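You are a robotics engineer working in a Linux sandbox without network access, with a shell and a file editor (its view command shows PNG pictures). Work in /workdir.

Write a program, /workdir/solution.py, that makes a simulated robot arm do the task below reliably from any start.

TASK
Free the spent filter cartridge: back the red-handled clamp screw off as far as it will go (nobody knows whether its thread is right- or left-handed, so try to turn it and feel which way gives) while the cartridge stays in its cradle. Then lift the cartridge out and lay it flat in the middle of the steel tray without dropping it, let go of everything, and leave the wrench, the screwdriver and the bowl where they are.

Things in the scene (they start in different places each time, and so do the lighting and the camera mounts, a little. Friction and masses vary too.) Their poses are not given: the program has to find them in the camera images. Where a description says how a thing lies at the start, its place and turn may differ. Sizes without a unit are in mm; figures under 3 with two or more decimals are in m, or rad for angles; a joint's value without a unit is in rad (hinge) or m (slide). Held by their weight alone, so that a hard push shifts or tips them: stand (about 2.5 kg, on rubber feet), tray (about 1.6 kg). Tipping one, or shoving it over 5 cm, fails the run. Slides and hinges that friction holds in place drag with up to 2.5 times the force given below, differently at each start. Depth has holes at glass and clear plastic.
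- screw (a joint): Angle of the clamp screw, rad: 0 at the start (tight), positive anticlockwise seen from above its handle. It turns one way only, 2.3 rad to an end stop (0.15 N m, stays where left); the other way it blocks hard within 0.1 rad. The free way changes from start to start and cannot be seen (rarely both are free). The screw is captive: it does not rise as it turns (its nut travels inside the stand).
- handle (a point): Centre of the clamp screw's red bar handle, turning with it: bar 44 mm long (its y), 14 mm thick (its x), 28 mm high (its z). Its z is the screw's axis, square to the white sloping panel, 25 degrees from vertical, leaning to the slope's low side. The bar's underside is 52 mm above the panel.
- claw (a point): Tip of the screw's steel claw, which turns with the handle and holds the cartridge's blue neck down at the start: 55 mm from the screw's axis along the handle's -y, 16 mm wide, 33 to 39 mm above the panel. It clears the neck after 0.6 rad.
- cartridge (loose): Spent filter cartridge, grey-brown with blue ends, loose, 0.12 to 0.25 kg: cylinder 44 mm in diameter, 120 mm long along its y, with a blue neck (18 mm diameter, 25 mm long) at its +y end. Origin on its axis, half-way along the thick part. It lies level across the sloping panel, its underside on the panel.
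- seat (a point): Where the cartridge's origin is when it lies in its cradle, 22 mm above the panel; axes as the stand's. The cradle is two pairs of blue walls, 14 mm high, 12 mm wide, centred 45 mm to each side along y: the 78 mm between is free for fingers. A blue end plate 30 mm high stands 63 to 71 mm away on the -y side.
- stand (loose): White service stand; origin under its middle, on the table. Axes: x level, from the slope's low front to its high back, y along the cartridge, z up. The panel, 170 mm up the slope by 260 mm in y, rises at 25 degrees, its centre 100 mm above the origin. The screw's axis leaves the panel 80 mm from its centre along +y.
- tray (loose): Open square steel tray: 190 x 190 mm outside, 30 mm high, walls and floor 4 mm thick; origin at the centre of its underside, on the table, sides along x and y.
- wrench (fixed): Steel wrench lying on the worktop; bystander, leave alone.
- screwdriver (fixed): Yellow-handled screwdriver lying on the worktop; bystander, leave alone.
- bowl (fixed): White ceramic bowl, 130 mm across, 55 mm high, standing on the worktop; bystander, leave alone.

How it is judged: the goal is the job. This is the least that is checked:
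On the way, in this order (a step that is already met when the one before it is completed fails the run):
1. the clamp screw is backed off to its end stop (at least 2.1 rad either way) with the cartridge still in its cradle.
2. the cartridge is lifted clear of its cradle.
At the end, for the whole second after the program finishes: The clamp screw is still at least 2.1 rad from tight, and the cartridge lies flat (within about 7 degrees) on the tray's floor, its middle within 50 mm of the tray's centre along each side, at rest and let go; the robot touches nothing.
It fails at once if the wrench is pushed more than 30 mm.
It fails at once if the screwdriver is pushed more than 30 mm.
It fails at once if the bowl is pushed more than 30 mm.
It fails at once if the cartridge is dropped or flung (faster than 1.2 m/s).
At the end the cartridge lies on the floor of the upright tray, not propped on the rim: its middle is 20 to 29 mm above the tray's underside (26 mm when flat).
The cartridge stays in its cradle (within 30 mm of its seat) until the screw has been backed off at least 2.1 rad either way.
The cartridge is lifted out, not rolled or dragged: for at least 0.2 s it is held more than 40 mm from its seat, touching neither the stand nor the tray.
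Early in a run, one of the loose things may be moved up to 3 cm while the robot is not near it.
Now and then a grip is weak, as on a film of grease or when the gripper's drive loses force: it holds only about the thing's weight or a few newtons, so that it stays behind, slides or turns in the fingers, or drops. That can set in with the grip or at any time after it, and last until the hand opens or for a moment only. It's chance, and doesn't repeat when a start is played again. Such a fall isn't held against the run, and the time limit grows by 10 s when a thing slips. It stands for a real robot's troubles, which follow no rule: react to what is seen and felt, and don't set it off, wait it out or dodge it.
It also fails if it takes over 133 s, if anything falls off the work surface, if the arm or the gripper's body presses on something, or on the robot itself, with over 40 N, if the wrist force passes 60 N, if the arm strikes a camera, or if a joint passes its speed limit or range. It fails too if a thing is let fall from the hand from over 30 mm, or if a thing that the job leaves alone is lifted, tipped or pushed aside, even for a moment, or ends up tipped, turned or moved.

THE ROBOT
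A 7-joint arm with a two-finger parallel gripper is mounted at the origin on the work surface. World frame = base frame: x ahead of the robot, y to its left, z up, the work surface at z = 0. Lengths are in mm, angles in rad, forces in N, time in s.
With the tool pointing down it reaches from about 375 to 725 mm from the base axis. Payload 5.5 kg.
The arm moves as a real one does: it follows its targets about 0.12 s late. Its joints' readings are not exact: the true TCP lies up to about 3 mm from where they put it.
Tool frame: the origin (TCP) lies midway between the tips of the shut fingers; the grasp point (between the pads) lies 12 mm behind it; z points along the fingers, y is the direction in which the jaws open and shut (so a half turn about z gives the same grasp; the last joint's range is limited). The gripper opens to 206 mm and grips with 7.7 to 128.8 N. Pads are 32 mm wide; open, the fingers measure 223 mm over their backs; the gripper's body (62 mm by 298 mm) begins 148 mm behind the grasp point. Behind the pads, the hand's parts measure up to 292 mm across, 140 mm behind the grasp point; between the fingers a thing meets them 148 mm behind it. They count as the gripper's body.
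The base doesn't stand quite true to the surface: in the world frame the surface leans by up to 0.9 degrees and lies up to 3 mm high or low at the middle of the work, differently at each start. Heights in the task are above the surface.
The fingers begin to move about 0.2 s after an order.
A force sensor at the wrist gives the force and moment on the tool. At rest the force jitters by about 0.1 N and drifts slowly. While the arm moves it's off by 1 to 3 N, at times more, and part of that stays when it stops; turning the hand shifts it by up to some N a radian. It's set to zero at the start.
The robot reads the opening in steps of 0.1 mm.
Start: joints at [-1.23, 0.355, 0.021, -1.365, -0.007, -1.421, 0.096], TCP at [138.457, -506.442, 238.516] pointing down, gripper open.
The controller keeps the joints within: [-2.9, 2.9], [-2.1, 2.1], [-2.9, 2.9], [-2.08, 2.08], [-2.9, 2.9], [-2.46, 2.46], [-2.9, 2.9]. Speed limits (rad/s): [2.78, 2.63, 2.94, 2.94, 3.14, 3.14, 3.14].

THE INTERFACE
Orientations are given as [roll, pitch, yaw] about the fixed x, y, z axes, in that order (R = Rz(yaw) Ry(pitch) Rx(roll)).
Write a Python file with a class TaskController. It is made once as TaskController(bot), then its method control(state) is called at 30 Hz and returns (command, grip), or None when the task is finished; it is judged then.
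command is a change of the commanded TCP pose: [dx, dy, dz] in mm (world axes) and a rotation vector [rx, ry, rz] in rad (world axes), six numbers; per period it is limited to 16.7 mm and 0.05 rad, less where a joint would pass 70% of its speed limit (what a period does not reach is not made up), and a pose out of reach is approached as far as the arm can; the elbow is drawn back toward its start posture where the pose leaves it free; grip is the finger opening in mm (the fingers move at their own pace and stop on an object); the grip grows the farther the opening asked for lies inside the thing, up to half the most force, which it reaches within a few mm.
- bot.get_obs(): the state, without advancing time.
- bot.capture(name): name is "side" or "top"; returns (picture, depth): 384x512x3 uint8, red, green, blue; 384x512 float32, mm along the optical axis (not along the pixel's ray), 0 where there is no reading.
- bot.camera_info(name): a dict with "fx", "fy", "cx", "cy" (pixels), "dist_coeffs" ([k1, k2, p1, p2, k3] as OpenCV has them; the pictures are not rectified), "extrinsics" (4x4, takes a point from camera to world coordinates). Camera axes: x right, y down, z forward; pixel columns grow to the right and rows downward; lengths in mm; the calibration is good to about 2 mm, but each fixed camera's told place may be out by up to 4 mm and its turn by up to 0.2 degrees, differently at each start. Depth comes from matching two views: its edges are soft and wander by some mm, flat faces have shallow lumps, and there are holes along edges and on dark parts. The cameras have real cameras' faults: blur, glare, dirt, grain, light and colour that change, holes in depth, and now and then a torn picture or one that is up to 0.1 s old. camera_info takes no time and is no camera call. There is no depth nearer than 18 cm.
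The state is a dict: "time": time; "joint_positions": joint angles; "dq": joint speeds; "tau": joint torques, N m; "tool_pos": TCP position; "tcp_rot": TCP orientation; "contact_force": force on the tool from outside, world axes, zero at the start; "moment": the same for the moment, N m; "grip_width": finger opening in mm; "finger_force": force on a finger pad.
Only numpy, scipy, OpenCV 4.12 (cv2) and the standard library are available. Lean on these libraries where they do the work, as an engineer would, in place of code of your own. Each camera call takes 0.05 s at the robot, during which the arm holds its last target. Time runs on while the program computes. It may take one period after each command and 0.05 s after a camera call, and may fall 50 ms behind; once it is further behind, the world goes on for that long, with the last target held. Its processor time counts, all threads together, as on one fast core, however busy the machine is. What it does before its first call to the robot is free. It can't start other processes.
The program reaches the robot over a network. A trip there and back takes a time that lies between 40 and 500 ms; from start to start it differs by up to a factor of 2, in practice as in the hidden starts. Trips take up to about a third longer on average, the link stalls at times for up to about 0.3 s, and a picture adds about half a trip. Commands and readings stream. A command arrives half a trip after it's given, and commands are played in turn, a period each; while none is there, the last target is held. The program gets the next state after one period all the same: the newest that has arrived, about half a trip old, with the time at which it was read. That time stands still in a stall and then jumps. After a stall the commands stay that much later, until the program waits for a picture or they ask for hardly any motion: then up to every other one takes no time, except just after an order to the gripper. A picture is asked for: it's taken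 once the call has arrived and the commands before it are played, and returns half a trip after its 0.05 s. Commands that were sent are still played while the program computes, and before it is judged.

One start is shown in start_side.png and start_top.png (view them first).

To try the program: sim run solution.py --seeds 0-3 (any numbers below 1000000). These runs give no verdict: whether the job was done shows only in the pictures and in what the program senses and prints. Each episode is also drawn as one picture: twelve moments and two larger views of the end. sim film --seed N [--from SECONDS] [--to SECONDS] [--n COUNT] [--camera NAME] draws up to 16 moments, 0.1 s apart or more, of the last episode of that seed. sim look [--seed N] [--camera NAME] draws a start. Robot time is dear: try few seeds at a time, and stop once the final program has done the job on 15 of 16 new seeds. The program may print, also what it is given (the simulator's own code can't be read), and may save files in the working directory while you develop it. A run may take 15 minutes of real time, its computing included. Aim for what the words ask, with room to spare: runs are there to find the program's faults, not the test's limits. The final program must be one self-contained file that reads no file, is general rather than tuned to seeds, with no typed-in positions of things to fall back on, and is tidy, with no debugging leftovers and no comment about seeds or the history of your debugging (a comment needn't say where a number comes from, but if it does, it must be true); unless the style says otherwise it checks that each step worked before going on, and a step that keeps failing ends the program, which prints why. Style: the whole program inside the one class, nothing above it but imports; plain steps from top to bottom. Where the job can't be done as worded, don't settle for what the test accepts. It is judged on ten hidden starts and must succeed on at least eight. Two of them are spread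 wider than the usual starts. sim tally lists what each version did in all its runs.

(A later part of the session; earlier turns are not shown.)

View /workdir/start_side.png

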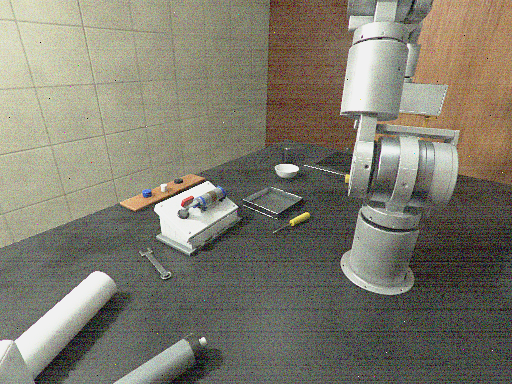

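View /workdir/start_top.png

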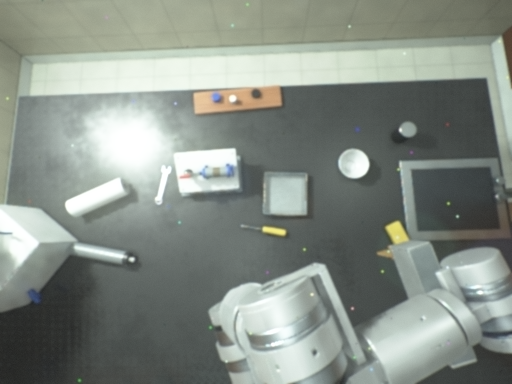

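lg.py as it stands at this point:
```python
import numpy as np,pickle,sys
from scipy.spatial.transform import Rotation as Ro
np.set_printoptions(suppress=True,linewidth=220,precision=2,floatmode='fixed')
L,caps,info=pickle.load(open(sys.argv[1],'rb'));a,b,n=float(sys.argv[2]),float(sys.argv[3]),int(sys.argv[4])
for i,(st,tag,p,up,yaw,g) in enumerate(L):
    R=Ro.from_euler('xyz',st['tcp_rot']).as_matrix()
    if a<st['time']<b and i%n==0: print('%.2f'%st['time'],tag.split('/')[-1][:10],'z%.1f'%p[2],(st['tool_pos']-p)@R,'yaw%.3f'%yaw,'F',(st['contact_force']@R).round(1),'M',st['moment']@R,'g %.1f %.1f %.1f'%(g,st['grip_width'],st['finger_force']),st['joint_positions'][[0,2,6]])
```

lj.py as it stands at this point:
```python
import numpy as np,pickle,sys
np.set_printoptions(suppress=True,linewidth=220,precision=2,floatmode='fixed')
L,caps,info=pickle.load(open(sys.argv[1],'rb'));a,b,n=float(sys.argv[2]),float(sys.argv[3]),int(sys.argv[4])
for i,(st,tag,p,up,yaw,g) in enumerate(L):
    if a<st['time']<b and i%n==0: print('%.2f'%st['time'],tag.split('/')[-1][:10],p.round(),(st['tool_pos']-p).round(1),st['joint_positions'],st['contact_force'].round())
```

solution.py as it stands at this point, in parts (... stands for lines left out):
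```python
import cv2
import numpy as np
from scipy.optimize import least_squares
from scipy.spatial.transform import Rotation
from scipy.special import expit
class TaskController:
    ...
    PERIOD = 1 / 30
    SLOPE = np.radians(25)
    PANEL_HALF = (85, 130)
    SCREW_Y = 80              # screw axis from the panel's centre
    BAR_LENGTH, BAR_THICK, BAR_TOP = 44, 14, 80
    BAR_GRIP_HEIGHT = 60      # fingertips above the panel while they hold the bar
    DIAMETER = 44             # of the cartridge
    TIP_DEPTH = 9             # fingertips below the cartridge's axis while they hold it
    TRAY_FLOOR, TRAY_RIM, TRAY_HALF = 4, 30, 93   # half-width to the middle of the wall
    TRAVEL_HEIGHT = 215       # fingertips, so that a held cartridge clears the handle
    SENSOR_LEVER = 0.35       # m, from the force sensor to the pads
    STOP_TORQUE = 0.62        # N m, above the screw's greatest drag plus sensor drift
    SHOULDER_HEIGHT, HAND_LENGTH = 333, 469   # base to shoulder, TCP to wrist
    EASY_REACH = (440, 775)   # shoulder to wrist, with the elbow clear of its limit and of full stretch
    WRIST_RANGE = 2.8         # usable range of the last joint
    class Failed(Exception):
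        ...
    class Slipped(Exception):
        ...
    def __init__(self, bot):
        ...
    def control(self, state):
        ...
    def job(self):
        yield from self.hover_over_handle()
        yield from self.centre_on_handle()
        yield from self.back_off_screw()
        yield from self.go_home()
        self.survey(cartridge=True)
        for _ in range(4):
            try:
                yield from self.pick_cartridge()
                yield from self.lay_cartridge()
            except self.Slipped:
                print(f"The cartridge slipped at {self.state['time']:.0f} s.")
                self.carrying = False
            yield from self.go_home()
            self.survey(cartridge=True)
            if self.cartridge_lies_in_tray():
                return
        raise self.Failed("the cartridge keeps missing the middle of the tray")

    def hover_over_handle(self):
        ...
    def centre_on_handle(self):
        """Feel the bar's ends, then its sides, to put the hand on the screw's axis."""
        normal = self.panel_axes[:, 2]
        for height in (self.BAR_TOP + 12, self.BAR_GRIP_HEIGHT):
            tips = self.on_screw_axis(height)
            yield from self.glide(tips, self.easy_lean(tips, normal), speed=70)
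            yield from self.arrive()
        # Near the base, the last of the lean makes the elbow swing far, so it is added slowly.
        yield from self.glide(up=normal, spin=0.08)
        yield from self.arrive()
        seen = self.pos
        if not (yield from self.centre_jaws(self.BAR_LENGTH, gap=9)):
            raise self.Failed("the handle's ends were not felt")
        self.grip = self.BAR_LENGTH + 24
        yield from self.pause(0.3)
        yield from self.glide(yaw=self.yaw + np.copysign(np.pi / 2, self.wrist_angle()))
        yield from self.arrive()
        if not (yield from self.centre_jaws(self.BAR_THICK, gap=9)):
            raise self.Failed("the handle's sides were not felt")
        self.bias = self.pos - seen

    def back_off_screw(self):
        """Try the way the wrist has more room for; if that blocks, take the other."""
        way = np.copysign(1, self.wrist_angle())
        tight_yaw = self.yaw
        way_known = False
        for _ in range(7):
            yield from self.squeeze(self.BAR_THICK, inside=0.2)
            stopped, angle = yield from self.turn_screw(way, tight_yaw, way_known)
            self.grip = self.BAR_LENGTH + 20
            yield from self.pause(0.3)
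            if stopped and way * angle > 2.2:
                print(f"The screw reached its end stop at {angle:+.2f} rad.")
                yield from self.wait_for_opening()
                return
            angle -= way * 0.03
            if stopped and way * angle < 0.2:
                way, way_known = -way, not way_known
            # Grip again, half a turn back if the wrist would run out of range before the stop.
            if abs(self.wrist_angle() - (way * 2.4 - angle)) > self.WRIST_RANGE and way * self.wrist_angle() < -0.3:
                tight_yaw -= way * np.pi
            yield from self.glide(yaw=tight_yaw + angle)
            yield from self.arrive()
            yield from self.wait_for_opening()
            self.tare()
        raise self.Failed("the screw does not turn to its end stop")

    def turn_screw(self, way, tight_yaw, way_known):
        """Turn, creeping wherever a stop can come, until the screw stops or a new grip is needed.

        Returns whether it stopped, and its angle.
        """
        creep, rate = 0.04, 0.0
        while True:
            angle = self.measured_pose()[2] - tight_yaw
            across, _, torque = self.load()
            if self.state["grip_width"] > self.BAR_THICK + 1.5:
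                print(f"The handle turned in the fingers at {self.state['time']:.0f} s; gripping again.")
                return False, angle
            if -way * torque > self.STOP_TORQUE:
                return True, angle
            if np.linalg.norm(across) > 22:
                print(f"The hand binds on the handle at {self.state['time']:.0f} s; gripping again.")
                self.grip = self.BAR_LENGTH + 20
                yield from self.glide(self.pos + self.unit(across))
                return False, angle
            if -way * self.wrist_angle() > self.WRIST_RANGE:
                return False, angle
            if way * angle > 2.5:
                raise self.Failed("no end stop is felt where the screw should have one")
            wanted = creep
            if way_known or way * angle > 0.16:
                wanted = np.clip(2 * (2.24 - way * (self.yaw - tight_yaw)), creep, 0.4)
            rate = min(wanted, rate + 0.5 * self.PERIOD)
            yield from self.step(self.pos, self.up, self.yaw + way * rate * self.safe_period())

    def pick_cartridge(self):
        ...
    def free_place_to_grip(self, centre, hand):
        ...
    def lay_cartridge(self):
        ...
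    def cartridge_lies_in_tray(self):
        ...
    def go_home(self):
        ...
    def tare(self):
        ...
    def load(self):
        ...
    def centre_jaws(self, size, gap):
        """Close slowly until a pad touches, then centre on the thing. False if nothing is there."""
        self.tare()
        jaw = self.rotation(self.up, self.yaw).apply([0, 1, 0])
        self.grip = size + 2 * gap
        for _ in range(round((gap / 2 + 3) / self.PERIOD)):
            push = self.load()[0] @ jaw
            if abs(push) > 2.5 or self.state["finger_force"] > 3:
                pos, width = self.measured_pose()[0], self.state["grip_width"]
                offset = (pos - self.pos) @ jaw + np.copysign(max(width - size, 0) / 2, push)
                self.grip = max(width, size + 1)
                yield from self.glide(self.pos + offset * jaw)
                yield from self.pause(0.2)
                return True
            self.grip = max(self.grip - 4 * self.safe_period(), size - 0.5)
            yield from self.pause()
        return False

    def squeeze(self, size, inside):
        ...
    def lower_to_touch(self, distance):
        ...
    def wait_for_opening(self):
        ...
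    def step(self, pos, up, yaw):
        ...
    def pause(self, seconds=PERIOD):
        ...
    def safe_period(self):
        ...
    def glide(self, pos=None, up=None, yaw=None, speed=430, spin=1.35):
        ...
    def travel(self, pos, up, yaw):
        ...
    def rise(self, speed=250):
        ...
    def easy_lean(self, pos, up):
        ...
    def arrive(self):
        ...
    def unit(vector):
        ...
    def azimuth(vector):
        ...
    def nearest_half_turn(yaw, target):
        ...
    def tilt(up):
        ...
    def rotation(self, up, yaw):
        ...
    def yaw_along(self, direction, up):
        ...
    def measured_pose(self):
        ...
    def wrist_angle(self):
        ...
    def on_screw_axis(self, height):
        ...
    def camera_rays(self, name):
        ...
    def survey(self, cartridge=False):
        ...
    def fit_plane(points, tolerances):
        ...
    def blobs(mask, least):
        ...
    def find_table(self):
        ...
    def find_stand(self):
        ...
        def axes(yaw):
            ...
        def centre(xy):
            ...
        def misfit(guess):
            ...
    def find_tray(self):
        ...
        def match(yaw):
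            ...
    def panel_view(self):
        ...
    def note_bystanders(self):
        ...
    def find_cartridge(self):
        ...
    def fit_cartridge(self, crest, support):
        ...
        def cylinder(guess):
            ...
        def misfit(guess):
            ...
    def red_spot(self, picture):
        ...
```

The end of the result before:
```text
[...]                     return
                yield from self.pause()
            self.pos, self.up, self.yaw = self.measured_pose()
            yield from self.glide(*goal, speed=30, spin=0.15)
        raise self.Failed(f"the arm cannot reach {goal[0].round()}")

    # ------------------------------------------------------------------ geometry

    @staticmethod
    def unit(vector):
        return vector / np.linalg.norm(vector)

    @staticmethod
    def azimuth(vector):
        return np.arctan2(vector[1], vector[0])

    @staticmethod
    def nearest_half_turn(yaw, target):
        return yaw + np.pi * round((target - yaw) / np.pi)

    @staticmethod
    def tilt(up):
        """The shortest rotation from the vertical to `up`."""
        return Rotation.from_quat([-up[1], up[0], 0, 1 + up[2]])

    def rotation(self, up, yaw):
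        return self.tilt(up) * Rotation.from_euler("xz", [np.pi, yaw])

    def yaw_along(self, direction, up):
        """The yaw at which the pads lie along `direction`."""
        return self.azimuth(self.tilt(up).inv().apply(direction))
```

```bash
cd /workdir; python3 - <<'E'
s=open('solution.py').read()
def rep(a,b):
    global s
    assert s.count(a)==1,a
    s=s.replace(a,b)
rep('''        yield from self.hover_over_handle()
        yield from self.centre_on_handle()
        yield from self.back_off_screw()
        yield from self.go_home()
''','''        for _ in range(2):
            yield from self.hover_over_handle()
            if (yield from self.centre_on_handle()):
                break
            yield from self.go_home()
        else:
            raise self.Failed("the handle is not felt where it is seen")

        yield from self.back_off_screw()
        yield from self.go_home()

''')
rep('''            raise self.Failed("the handle's ends were not felt")''','''            return False''')
rep('''            raise self.Failed("the handle's sides were not felt")
        self.bias = self.pos - seen
''','''            return False
        self.bias = self.pos - seen
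        return True
''')
rep("to put the hand on the screw's axis.\"\"\"","to put the hand on the screw's axis. False if it is not there.\"\"\"")
rep("if abs(self.wrist_angle() - (way * 2.4 - angle)) > self.WRIST_RANGE and way * self.wrist_angle() < -0.3:","if 2.4 - way * (angle + self.wrist_angle()) > self.WRIST_RANGE:")
rep('''            push = self.load()[0] @ jaw
            if abs(push) > 2.5 or self.state["finger_force"] > 3:
                pos, width = self.measured_pose()[0], self.state["grip_width"]
                offset = (pos - self.pos) @ jaw + np.copysign(max(width - size, 0) / 2, push)
''','''            push, width = self.load()[0] @ jaw, self.state["grip_width"]
            pinched = self.state["finger_force"] > (0.2 if width < size + 0.5 else 3)
            if abs(push) > 2.5 or pinched:
                offset = (self.state["tool_pos"] - self.pos) @ jaw + np.copysign(max(width - size, 0) / 2, push)
''')
open('solution.py','w').write(s)
E
sim run solution.py --seeds 2000-2015
```

```text
seed 2000: ran (82.21 s, 0.75 s of it while the program computed)
  peaks (forces smoothed over 0.04 s; joint_speed as a share of its limit): {'wrist_N': 18.98, 'joint_speed': 0.39}
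  printed:
    The screw reached its end stop at +2.32 rad.
    Done: the screw is backed off and the cartridge lies in the tray.
seed 2001: ran (80.94 s, 0.53 s of it while the program computed)
  peaks (forces smoothed over 0.04 s; joint_speed as a share of its limit): {'wrist_N': 20.22, 'joint_speed': 0.37}
  printed:
    The screw reached its end stop at +2.33 rad.
    Done: the screw is backed off and the cartridge lies in the tray.
seed 2002: ran (82.32 s, 0.65 s of it while the program computed)
  peaks (forces smoothed over 0.04 s; joint_speed as a share of its limit): {'wrist_N': 28.51, 'joint_speed': 0.39}
  printed:
    The screw reached its end stop at +2.34 rad.
    Done: the screw is backed off and the cartridge lies in the tray.
seed 2003: ran (74.93 s, 0.74 s of it while the program computed)
  peaks (forces smoothed over 0.04 s; joint_speed as a share of its limit): {'wrist_N': 24.22, 'joint_speed': 0.38}
  printed:
    The screw reached its end stop at +2.33 rad.
    Done: the screw is backed off and the cartridge lies in the tray.
seed 2004: ran (73.8 s, 0.61 s of it while the program computed)
  peaks (forces smoothed over 0.04 s; joint_speed as a share of its limit): {'wrist_N': 24.75, 'joint_speed': 0.39}
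  printed:
    The screw reached its end stop at +2.33 rad.
    Done: the screw is backed off and the cartridge lies in the tray.
seed 2005: ran (82.9 s, 0.48 s of it while the program computed)
  peaks (forces smoothed over 0.04 s; joint_speed as a share of its limit): {'wrist_N': 28.07, 'joint_speed': 0.56}
  printed:
    The screw reached its end stop at -2.32 rad.
    Done: the screw is backed off and the cartridge lies in the tray.
seed 2006: ran (83.02 s, 0.52 s of it while the program computed)
  peaks (forces smoothed over 0.04 s; joint_speed as a share of its limit): {'wrist_N': 30.52, 'joint_speed': 0.39}
  printed:
    The screw reached its end stop at -2.32 rad.
    Done: the screw is backed off and the cartridge lies in the tray.
seed 2007: ran (74.66 s, 0.78 s of it while the program computed)
  peaks (forces smoothed over 0.04 s; joint_speed as a share of its limit): {'wrist_N': 21.44, 'joint_speed': 0.39}
  printed:
    The screw reached its end stop at -2.33 rad.
    Done: the screw is backed off and the cartridge lies in the tray.
seed 2008: ran (88.53 s, 0.59 s of it while the program computed)
  peaks (forces smoothed over 0.04 s; joint_speed as a share of its limit): {'wrist_N': 27.6, 'joint_speed': 0.53}
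  printed:
    The screw reached its end stop at +2.34 rad.
    Done: the screw is backed off and the cartridge lies in the tray.
seed 2009: ran (79.53 s, 0.48 s of it while the program computed)
  peaks (forces smoothed over 0.04 s; joint_speed as a share of its limit): {'wrist_N': 28.13, 'joint_speed': 0.39}
  printed:
    The screw reached its end stop at -2.32 rad.
    Done: the screw is backed off and the cartridge lies in the tray.
seed 2010: ran (81.52 s, 0.62 s of it while the program computed)
  peaks (forces smoothed over 0.04 s; joint_speed as a share of its limit): {'wrist_N': 26.97, 'joint_speed': 0.4}
  printed:
    The screw reached its end stop at +2.33 rad.
    Done: the screw is backed off and the cartridge lies in the tray.
seed 2011: ran (80.23 s, 0.76 s of it while the program computed)
  peaks (forces smoothed over 0.04 s; joint_speed as a share of its limit): {'wrist_N': 25.91, 'joint_speed': 0.38}
  printed:
    The screw reached its end stop at -2.32 rad.
    Done: the screw is backed off and the cartridge lies in the tray.
seed 2012: ran (85.68 s, 0.5 s of it while the program computed)
  peaks (forces smoothed over 0.04 s; joint_speed as a share of its limit): {'wrist_N': 37.7, 'joint_speed': 0.72}
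  printed:
    The screw reached its end stop at +2.32 rad.
    Done: the screw is backed off and the cartridge lies in the tray.
seed 2013: ran (72.63 s, 0.65 s of it while the program computed)
  peaks (forces smoothed over 0.04 s; joint_speed as a share of its limit): {'wrist_N': 23.36, 'joint_speed': 0.41}
  printed:
    The screw reached its end stop at +2.32 rad.
    Done: the screw is backed off and the cartridge lies in the tray.
seed 2014: ran (85.37 s, 0.41 s of it while the program computed)
  peaks (forces smoothed over 0.04 s; joint_speed as a share of its limit): {'wrist_N': 24.66, 'joint_speed': 0.5}
  printed:
    The screw reached its end stop at +2.32 rad.
    Done: the screw is backed off and the cartridge lies in the tray.
seed 2015: ran (74.58 s, 0.55 s of it while the program computed)
  peaks (forces smoothed over 0.04 s; joint_speed as a share of its limit): {'wrist_N': 22.76, 'joint_speed': 0.41}
  printed:
    The screw reached its end stop at +2.31 rad.
    Done: the screw is backed off and the cartridge lies in the tray.
seed 2000 drawn, picture: /workdir/pics/film_150_2000.png
seed 2001 drawn, picture: /workdir/pics/film_150_2001.png
seed 2002 drawn, picture: /workdir/pics/film_150_2002.png
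seed 2003 drawn, picture: /workdir/pics/film_150_2003.png
seed 2004 drawn, picture: /workdir/pics/film_150_2004.png
seed 2005 drawn, picture: /workdir/pics/film_150_2005.png
seed 2006 drawn, picture: /workdir/pics/film_150_2006.png
seed 2007 drawn, picture: /workdir/pics/film_150_2007.png
seed 2008 drawn, picture: /workdir/pics/film_150_2008.png
seed 2009 drawn, picture: /workdir/pics/film_150_2009.png
seed 2010 drawn, picture: /workdir/pics/film_150_2010.png
seed 2011 drawn, picture: /workdir/pics/film_150_2011.png
seed 2012 drawn, picture: /workdir/pics/film_150_2012.png
seed 2013 drawn, picture: /workdir/pics/film_150_2013.png
seed 2014 drawn, picture: /workdir/pics/film_150_2014.png
seed 2015 drawn, picture: /workdir/pics/film_150_2015.png
16 run
```

```bash
cd /workdir; python3 -c "
import cv2,numpy as np
t=[cv2.resize(cv2.imread('pics/film_150_%d.png'%s)[770:980,150:480],None,fx=1.3,fy=1.3) for s in range(2000,2016)]
cv2.imwrite('a.png',np.vstack([np.hstack(t[i:i+4]) for i in range(0,16,4)]))"; sim run solution.py --seeds 174; sim tally | tail -8; grep -n -i "seed\|pickle\|open(" solution.py
```

View /workdir/a.png

```text
seed 174: ran (83.23 s, 0.54 s of it while the program computed)
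  peaks (forces smoothed over 0.04 s; joint_speed as a share of its limit): {'wrist_N': 49.73, 'joint_speed': 0.48}
  printed:
    The screw reached its end stop at +2.32 rad.
    Done: the screw is backed off and the cartridge lies in the tray.
seed 174 drawn, picture: /workdir/pics/film_151_174.png
1 run
version 7, dev2.py: 4 runs, on seeds 0-3; peak wrist force 25 N, highest fall 157 mm
version 8, dev3.py: 80 runs, on seeds 100-179; peak wrist force 0 N, highest fall 0 mm
version 9, dev2.py: 3 runs, on seeds 4-6; peak wrist force 19 N, highest fall 58 mm
version 10, dev.py: 6 runs, on seeds 116,141,153,156,168,174; peak wrist force 26 N, highest fall 0 mm
version 11, dev.py: 4 runs, on seeds 103,115,141,174; peak wrist force 56 N, highest fall 0 mm
version 12, v1.py: 4 runs, on seeds 0,2,168,174; peak wrist force 33 N, highest fall 0 mm
version 13, v2.py: 4 runs, on seeds 0,2,168,174; peak wrist force 32 N, highest fall 0 mm
version 14, solution.py as it stands: 17 runs, on seeds 174,2000-2015; peak wrist force 50 N, highest fall 0 mm
```

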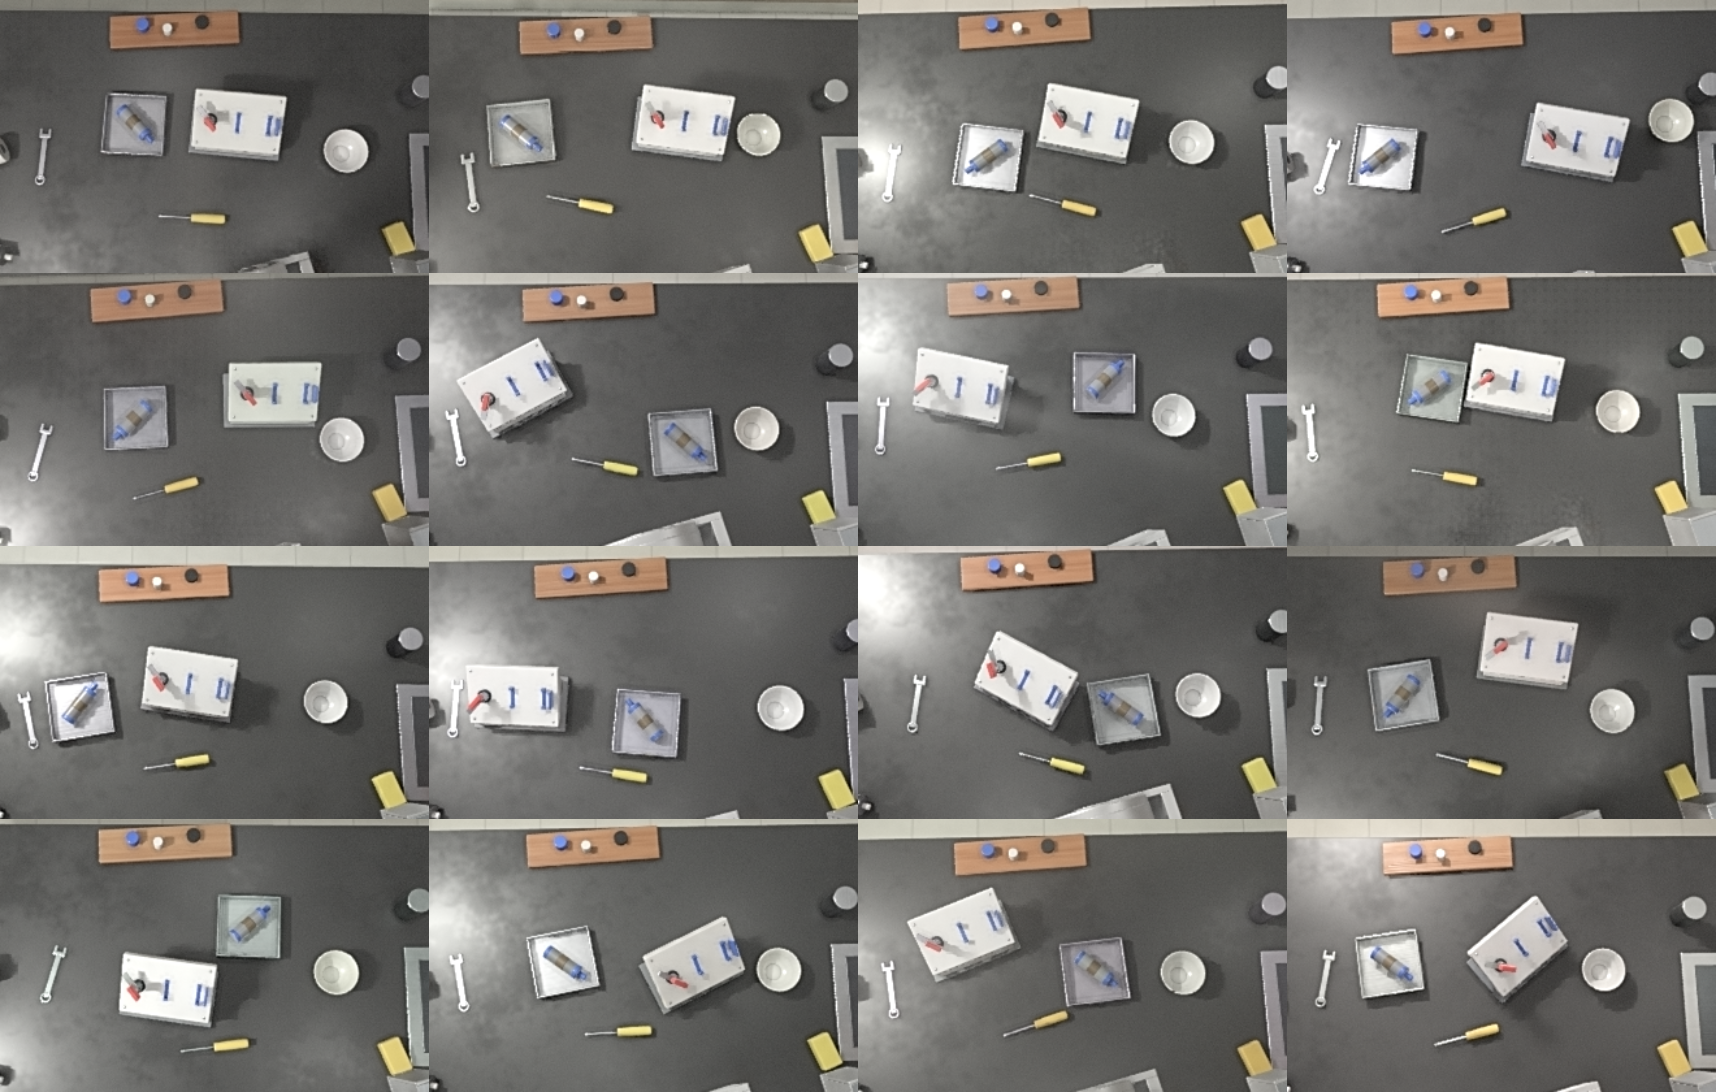

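```bash
cd /workdir; rm data/r_*; cat solution.py tail.py > dev.py; sim run dev.py --seeds 174,2012 | grep -v drawn; for f in data/r_*; do t=$(python3 -c "
import pickle,numpy as np
L=pickle.load(open('$f','rb'))[0];F=[np.linalg.norm(l[0]['contact_force']) for l in L];t=L[np.argmax(F)][0]['time'];print(t-4,t+2)"); echo $f; python3 lg.py $f $t 7;  python3 lj.py $f $t 40; done
```

```text
seed 174: ran (78.88 s, 0.72 s of it while the program computed)
  peaks (forces smoothed over 0.04 s; joint_speed as a share of its limit): {'wrist_N': 24.7, 'joint_speed': 0.49}
  printed:
    [S3 [479.3 -54.5] -0.6] red [189.4 254.8] red [189.5 254.7] hover>6 F3 | centr>23 F12 | The screw reached its end stop at +2.32 rad.
    back_>39 F19 | [S2 [479.5 -54.7] -0.5] go_ho>43 F5 | touch False 4.5 ff0 pick_>58 F5 | touch True 9.0 ff12 lay_c>70 F27 | [S2 [479.6 -55.2] -0.4] Done: the screw is backed off and the cartridge lies in the tray.
    go_ho>76 F3 | 
     data/r_480_-60.pkl bias [-4.3  3.  -0. ] sink -5.0 tray [686.  158.   -4.9] cart-tray [-5.2 -1.5 25.3]
seed 2012: ran (85.86 s, 0.55 s of it while the program computed)
  peaks (forces smoothed over 0.04 s; joint_speed as a share of its limit): {'wrist_N': 37.93, 'joint_speed': 0.72}
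  printed:
    [S3 [483.2  29.7] -6.9] red [189.8 240.6] red [189.8 240.6] hover>6 F7 | centr>26 F7 | The screw reached its end stop at +2.32 rad.
    back_>47 F40 | [S2 [482.8  28.8] -6.9] go_ho>51 F4 | touch False 4.9 ff0 pick_>68 F10 | touch True 8.1 ff12 lay_c>78 F22 | [S2 [483.2  30.8] -6.5] Done: the screw is backed off and the cartridge lies in the tray.
    go_ho>83 F3 | 
     data/r_480_30.pkl bias [-0.5 -1.   0. ] sink 2.7 tray [ 690.  -210.     3.8] cart-tray [-2.7 -0.  23.7]
2 run
data/r_480_-60.pkl
65.68 lower_to_t z17.9 [-0.81 -0.15 -1.46] yaw0.942 F [-0.90 -2.30  1.80] M [-0.02  0.00  0.08] g 43.5 43.8 12.3 [ 0.22  0.18 -0.54]
65.92 lower_to_t z17.2 [-0.41  0.20 -1.81] yaw0.942 F [-0.80 -2.40  1.40] M [-0.00 -0.02  0.10] g 43.5 43.8 12.3 [ 0.22  0.17 -0.55]
66.15 lower_to_t z16.6 [-0.32  0.25 -1.86] yaw0.942 F [-0.80 -2.20  1.30] M [-0.01 -0.03  0.09] g 43.5 43.8 12.3 [ 0.23  0.17 -0.55]
66.38 lower_to_t z16.3 [-0.28  0.29 -1.53] yaw0.942 F [-0.90 -2.20  1.40] M [-0.01 -0.03  0.09] g 43.5 43.8 12.3 [ 0.23  0.17 -0.55]
66.61 lower_to_t z15.6 [-0.33  0.31 -1.85] yaw0.942 F [-0.70 -2.30  1.30] M [-0.01 -0.03  0.10] g 43.5 43.8 12.3 [ 0.23  0.17 -0.55]
66.85 lower_to_t z15.0 [-0.36  0.33 -2.07] yaw0.942 F [-0.90 -2.40  1.40] M [ 0.00 -0.05  0.09] g 43.5 43.8 12.3 [ 0.23  0.16 -0.55]
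67.08 lower_to_t z14.3 [-0.21  0.28 -2.33] yaw0.942 F [-0.80 -2.30  1.30] M [ 0.00 -0.03  0.08] g 43.5 43.8 12.3 [ 0.23  0.16 -0.55]
67.31 lower_to_t z13.7 [-0.27  0.30 -2.42] yaw0.942 F [-1.00 -2.10  1.40] M [-0.00 -0.04  0.07] g 43.5 43.8 12.3 [ 0.23  0.16 -0.55]
67.54 lower_to_t z13.0 [-0.28  0.31 -2.40] yaw0.942 F [-0.50 -2.10  1.20] M [-0.01 -0.04  0.10] g 43.5 43.8 12.3 [ 0.23  0.16 -0.55]
67.78 lower_to_t z12.4 [-0.27  0.30 -2.38] yaw0.942 F [-1.00 -2.30  1.40] M [-0.01 -0.01  0.08] g 43.5 43.8 12.3 [ 0.23  0.15 -0.55]
68.01 lower_to_t z11.7 [-0.27  0.30 -2.40] yaw0.942 F [-0.90 -2.10  1.40] M [-0.01 -0.02  0.09] g 43.5 43.8 12.3 [ 0.23  0.15 -0.56]
68.25 lower_to_t z11.1 [-0.27  0.31 -2.38] yaw0.942 F [-0.90 -2.50  1.30] M [ 0.01 -0.02  0.09] g 43.5 43.8 12.3 [ 0.24  0.15 -0.56]
68.47 lower_to_t z10.4 [-0.24  0.32 -2.42] yaw0.942 F [-1.00 -2.60  1.70] M [ 0.00 -0.01  0.11] g 43.5 43.8 12.3 [ 0.24  0.15 -0.56]
68.71 lower_to_t z9.8 [-0.20  0.35 -2.45] yaw0.942 F [-1.10 -2.40  1.30] M [-0.00 -0.02  0.09] g 43.5 43.8 12.3 [ 0.24  0.15 -0.56]
68.94 lower_to_t z9.1 [-0.12  0.41 -2.48] yaw0.942 F [-1.10 -2.30  1.70] M [ 0.00 -0.03  0.10] g 43.5 43.8 12.3 [ 0.24  0.14 -0.56]
69.18 wait_for_o z8.8 [ 0.03  0.47 -2.22] yaw0.942 F [ -1.20  -4.20 -11.20] M [ 0.68 -0.28  0.11] g 62.0 43.8 12.2 [ 0.24  0.14 -0.56]
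69.42 wait_for_o z8.8 [ 0.04  0.49 -2.13] yaw0.942 F [ -2.70  -6.30 -21.30] M [ 1.35 -0.55  0.10] g 62.0 43.8 12.2 [ 0.24  0.14 -0.56]
69.65 wait_for_o z8.8 [ 0.07  0.50 -2.08] yaw0.942 F [ -4.10  -7.30 -22.90] M [ 1.73 -0.97  0.08] g 62.0 43.8 12.2 [ 0.24  0.14 -0.56]
69.88 glide z12.2 [0.14 0.79 2.69] yaw0.942 F [-0.60 -2.20 -0.10] M [-0.01 -0.00  0.08] g 62.0 61.3 0.0 [ 0.24  0.14 -0.56]
70.12 glide z30.6 [-0.12  0.67 21.30] yaw0.942 F [-0.70 -2.10  0.10] M [-0.00 -0.01  0.08] g 62.0 62.0 0.0 [ 0.24  0.14 -0.56]
70.35 glide z51.5 [ 0.00  0.36 42.23] yaw0.942 F [-0.60 -2.10 -0.20] M [ 0.01 -0.02  0.08] g 62.0 62.0 0.0 [ 0.24  0.14 -0.56]
70.58 travel z59.1 [-2.42 -0.01 39.77] yaw0.942 F [-1.40 -2.20  0.40] M [ 0.01 -0.01  0.07] g 62.0 62.0 0.0 [ 0.24  0.14 -0.56]
70.82 travel z77.1 [ 0.19  1.23 30.05] yaw0.942 F [-1.30 -2.80 -1.70] M [-0.00 -0.02  0.09] g 62.0 62.0 0.0 [ 0.24  0.14 -0.56]
71.05 travel z116.7 [ 1.97 -1.28 57.24] yaw0.942 F [-0.40 -2.30 -0.70] M [-0.00  0.01  0.09] g 62.0 62.0 0.0 [ 0.24  0.15 -0.56]
71.28 travel z163.6 [ 0.03 -3.24 96.58] yaw0.942 F [-1.40 -2.30  1.60] M [ 0.02 -0.02  0.09] g 62.0 62.0 0.0 [ 0.24  0.15 -0.56]
71.51 travel z200.9 [ 0.28 -2.01 98.79] yaw0.942 F [-1.30 -2.60  0.40] M [-0.02 -0.03  0.10] g 62.0 62.0 0.0 [ 0.24  0.16 -0.57]
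66.74 lower_to_t [682.00 161.00  15.00] [ 0.10 -0.30  2.20] [ 0.23  0.86  0.16 -1.11 -0.15 -1.19 -0.55] [-2.00  1.00 -1.00]
68.08 lower_to_t [682.00 161.00  12.00] [ 0.10 -0.40  2.40] [ 0.24  0.86  0.15 -1.11 -0.14 -1.18 -0.56] [-2.00  0.00 -1.00]
69.42 wait_for_o [682.00 161.00   9.00] [ 0.40 -0.20  2.10] [ 0.24  0.87  0.14 -1.11 -0.13 -1.17 -0.56] [-7.00  2.00 21.00]
70.75 travel [682.00 162.00  69.00] [  1.10  -2.50 -29.30] [ 0.24  0.84  0.14 -1.07 -0.13 -1.23 -0.56] [-3.00  0.00  1.00]
data/r_480_30.pkl
26.86 squeeze z156.3 [-0.20  0.29 -0.51] yaw1.448 F [-5.20 -9.00 12.50] M [ 3.06 -1.22  0.09] g 13.8 14.0 6.9 [ 1.36 -0.80 -0.70]
27.09 turn_screw z156.3 [-0.19  0.11 -0.41] yaw1.446 F [-4.00 -5.50 -0.40] M [ 1.94 -0.72  0.17] g 13.8 14.0 7.0 [ 1.36 -0.80 -0.70]
27.33 turn_screw z156.3 [-0.15  0.11 -0.31] yaw1.437 F [-4.40 -5.50 -7.70] M [ 2.01 -0.86  0.15] g 13.8 14.0 7.1 [ 1.36 -0.80 -0.70]
27.56 turn_screw z156.3 [-0.16  0.10 -0.31] yaw1.427 F [-4.50 -5.40 -7.50] M [ 2.01 -0.87  0.15] g 13.8 14.0 7.1 [ 1.36 -0.80 -0.70]
27.80 turn_screw z156.3 [-0.21  0.07 -0.27] yaw1.418 F [ -3.20  -4.90 -11.30] M [ 1.83 -0.55 -0.13] g 13.8 14.0 6.8 [ 1.36 -0.81 -0.70]
28.02 turn_screw z156.3 [-0.23 -0.03 -0.18] yaw1.409 F [ -2.60  -3.00 -15.70] M [ 1.27 -0.44 -0.12] g 13.8 14.0 7.6 [ 1.36 -0.81 -0.69]
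28.27 turn_screw z156.3 [-0.26 -0.13 -0.08] yaw1.399 F [ -1.50  -1.20 -15.70] M [ 0.72 -0.17 -0.13] g 13.8 14.0 7.9 [ 1.36 -0.81 -0.69]
28.49 turn_screw z156.3 [-0.30 -0.23  0.03] yaw1.390 F [ -0.80   0.80 -14.60] M [ 0.18  0.09 -0.13] g 13.8 14.0 8.0 [ 1.36 -0.81 -0.68]
28.73 turn_screw z156.3 [-0.37 -0.32  0.14] yaw1.381 F [  0.50   2.70 -15.30] M [-0.36  0.36 -0.12] g 13.8 14.0 8.2 [ 1.36 -0.81 -0.67]
28.95 turn_screw z156.3 [-0.43 -0.41  0.24] yaw1.371 F [  1.10   4.10 -16.90] M [-0.86  0.62 -0.11] g 13.8 14.0 8.3 [ 1.37 -0.82 -0.67]
29.20 turn_screw z156.3 [-0.53 -0.52  0.35] yaw1.362 F [  1.50   6.00 -16.20] M [-1.42  0.86 -0.11] g 13.8 14.0 8.6 [ 1.37 -0.82 -0.66]
29.43 turn_screw z156.3 [-0.64 -0.61  0.46] yaw1.353 F [  2.70   8.00 -17.20] M [-1.97  1.17 -0.11] g 13.8 14.0 8.8 [ 1.37 -0.82 -0.65]
29.67 turn_screw z156.3 [-0.76 -0.71  0.56] yaw1.343 F [  3.60   9.90 -17.40] M [-2.48  1.41 -0.11] g 13.8 14.0 9.1 [ 1.37 -0.82 -0.64]
29.90 turn_screw z156.3 [-0.90 -0.80  0.67] yaw1.334 F [  4.70  11.30 -18.30] M [-3.00  1.70 -0.10] g 13.8 14.0 9.3 [ 1.37 -0.82 -0.64]
30.12 turn_screw z156.3 [-1.02 -0.88  0.77] yaw1.325 F [  5.70  12.70 -20.00] M [-3.44  1.98 -0.17] g 13.8 14.1 10.7 [ 1.37 -0.83 -0.63]
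30.37 turn_screw z156.3 [-1.08 -0.96  0.85] yaw1.315 F [  6.80  14.10 -25.40] M [-3.87  2.32 -0.31] g 13.8 14.1 13.5 [ 1.38 -0.83 -0.62]
30.60 turn_screw z156.3 [-1.17 -1.04  0.94] yaw1.306 F [  8.30  16.00 -29.20] M [-4.30  2.67 -0.44] g 13.8 14.3 17.1 [ 1.38 -0.83 -0.62]
30.82 turn_screw z156.3 [-1.17 -1.06  0.96] yaw1.297 F [  8.60  16.00 -30.40] M [-4.37  2.71 -0.58] g 13.8 14.3 20.2 [ 1.38 -0.83 -0.61]
31.06 pause z156.3 [-1.20 -1.07  0.96] yaw1.295 F [  9.20  16.00 -30.00] M [-4.39  2.90 -0.72] g 64.0 14.4 23.5 [ 1.38 -0.84 -0.60]
31.29 glide z156.3 [-1.22 -1.08  0.95] yaw1.285 F [  9.50  16.10 -29.50] M [-4.41  3.04 -0.87] g 64.0 14.4 26.8 [ 1.38 -0.84 -0.60]
31.52 glide z156.3 [-1.24 -1.10  0.96] yaw1.217 F [ 10.40  17.10 -18.60] M [-4.45  2.71 -0.26] g 64.0 14.8 10.3 [ 1.38 -0.84 -0.59]
31.76 glide z156.3 [-2.42 -3.11  1.53] yaw1.089 F [-0.90 -2.10 -0.10] M [ 1.00 -0.15  0.03] g 64.0 60.0 0.0 [ 1.38 -0.84 -0.59]
31.99 glide z156.3 [-2.29 -1.72  0.94] yaw0.906 F [-1.80 -1.90 -0.20] M [ 0.98 -0.23  0.04] g 64.0 63.9 0.0 [ 1.39 -0.85 -0.56]
32.23 glide z156.3 [-0.61 -0.39  0.24] yaw0.675 F [-1.50 -1.90 -0.00] M [ 0.96 -0.32  0.02] g 64.0 63.9 0.0 [ 1.40 -0.87 -0.48]
32.46 glide z156.3 [-1.34 -0.66  0.32] yaw0.406 F [-1.80 -2.10  0.40] M [ 0.93 -0.46  0.03] g 64.0 63.9 0.0 [ 1.42 -0.91 -0.37]
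32.70 glide z156.3 [-0.77 -0.30  0.28] yaw0.110 F [-2.00 -1.00  0.00] M [ 0.79 -0.66  0.03] g 64.0 63.9 0.0 [ 1.44 -0.95 -0.22]
27.93 turn_screw [468.00 112.00 156.00] [-0.10 -0.20  0.20] [ 1.36  0.27 -0.81 -2.07 -0.18 -0.56 -0.70] [-9.00 -2.00 11.00]
29.26 turn_screw [468.00 112.00 156.00] [-0.40 -0.50 -0.60] [ 1.37  0.28 -0.82 -2.07 -0.17 -0.56 -0.66] [-1.00  2.00 18.00]
30.60 turn_screw [468.00 112.00 156.00] [-0.80 -1.00 -1.30] [ 1.38  0.29 -0.83 -2.07 -0.15 -0.55 -0.62] [ 4.00  6.00 34.00]
31.93 glide [468.00 112.00 156.00] [-2.80 -2.40 -2.60] [ 1.38  0.30 -0.84 -2.07 -0.13 -0.55 -0.57] [-2.00 -1.00 -1.00]
```

```bash
cd /workdir; sim tally | tail -3; find . -maxdepth 1 -type f ! -name solution.py ! -name 'start_*.png' -delete; rm -rf data __pycache__; python3 -B -c "import solution"; ls
```

```text
version 13, v2.py: 4 runs, on seeds 0,2,168,174; peak wrist force 32 N, highest fall 0 mm
version 14, solution.py as it stands: 17 runs, on seeds 174,2000-2015; peak wrist force 50 N, highest fall 0 mm
version 15, dev.py: 2 runs, on seeds 174,2012; peak wrist force 38 N, highest fall 0 mm
pics
solution.py
start_side.png
start_top.png
```

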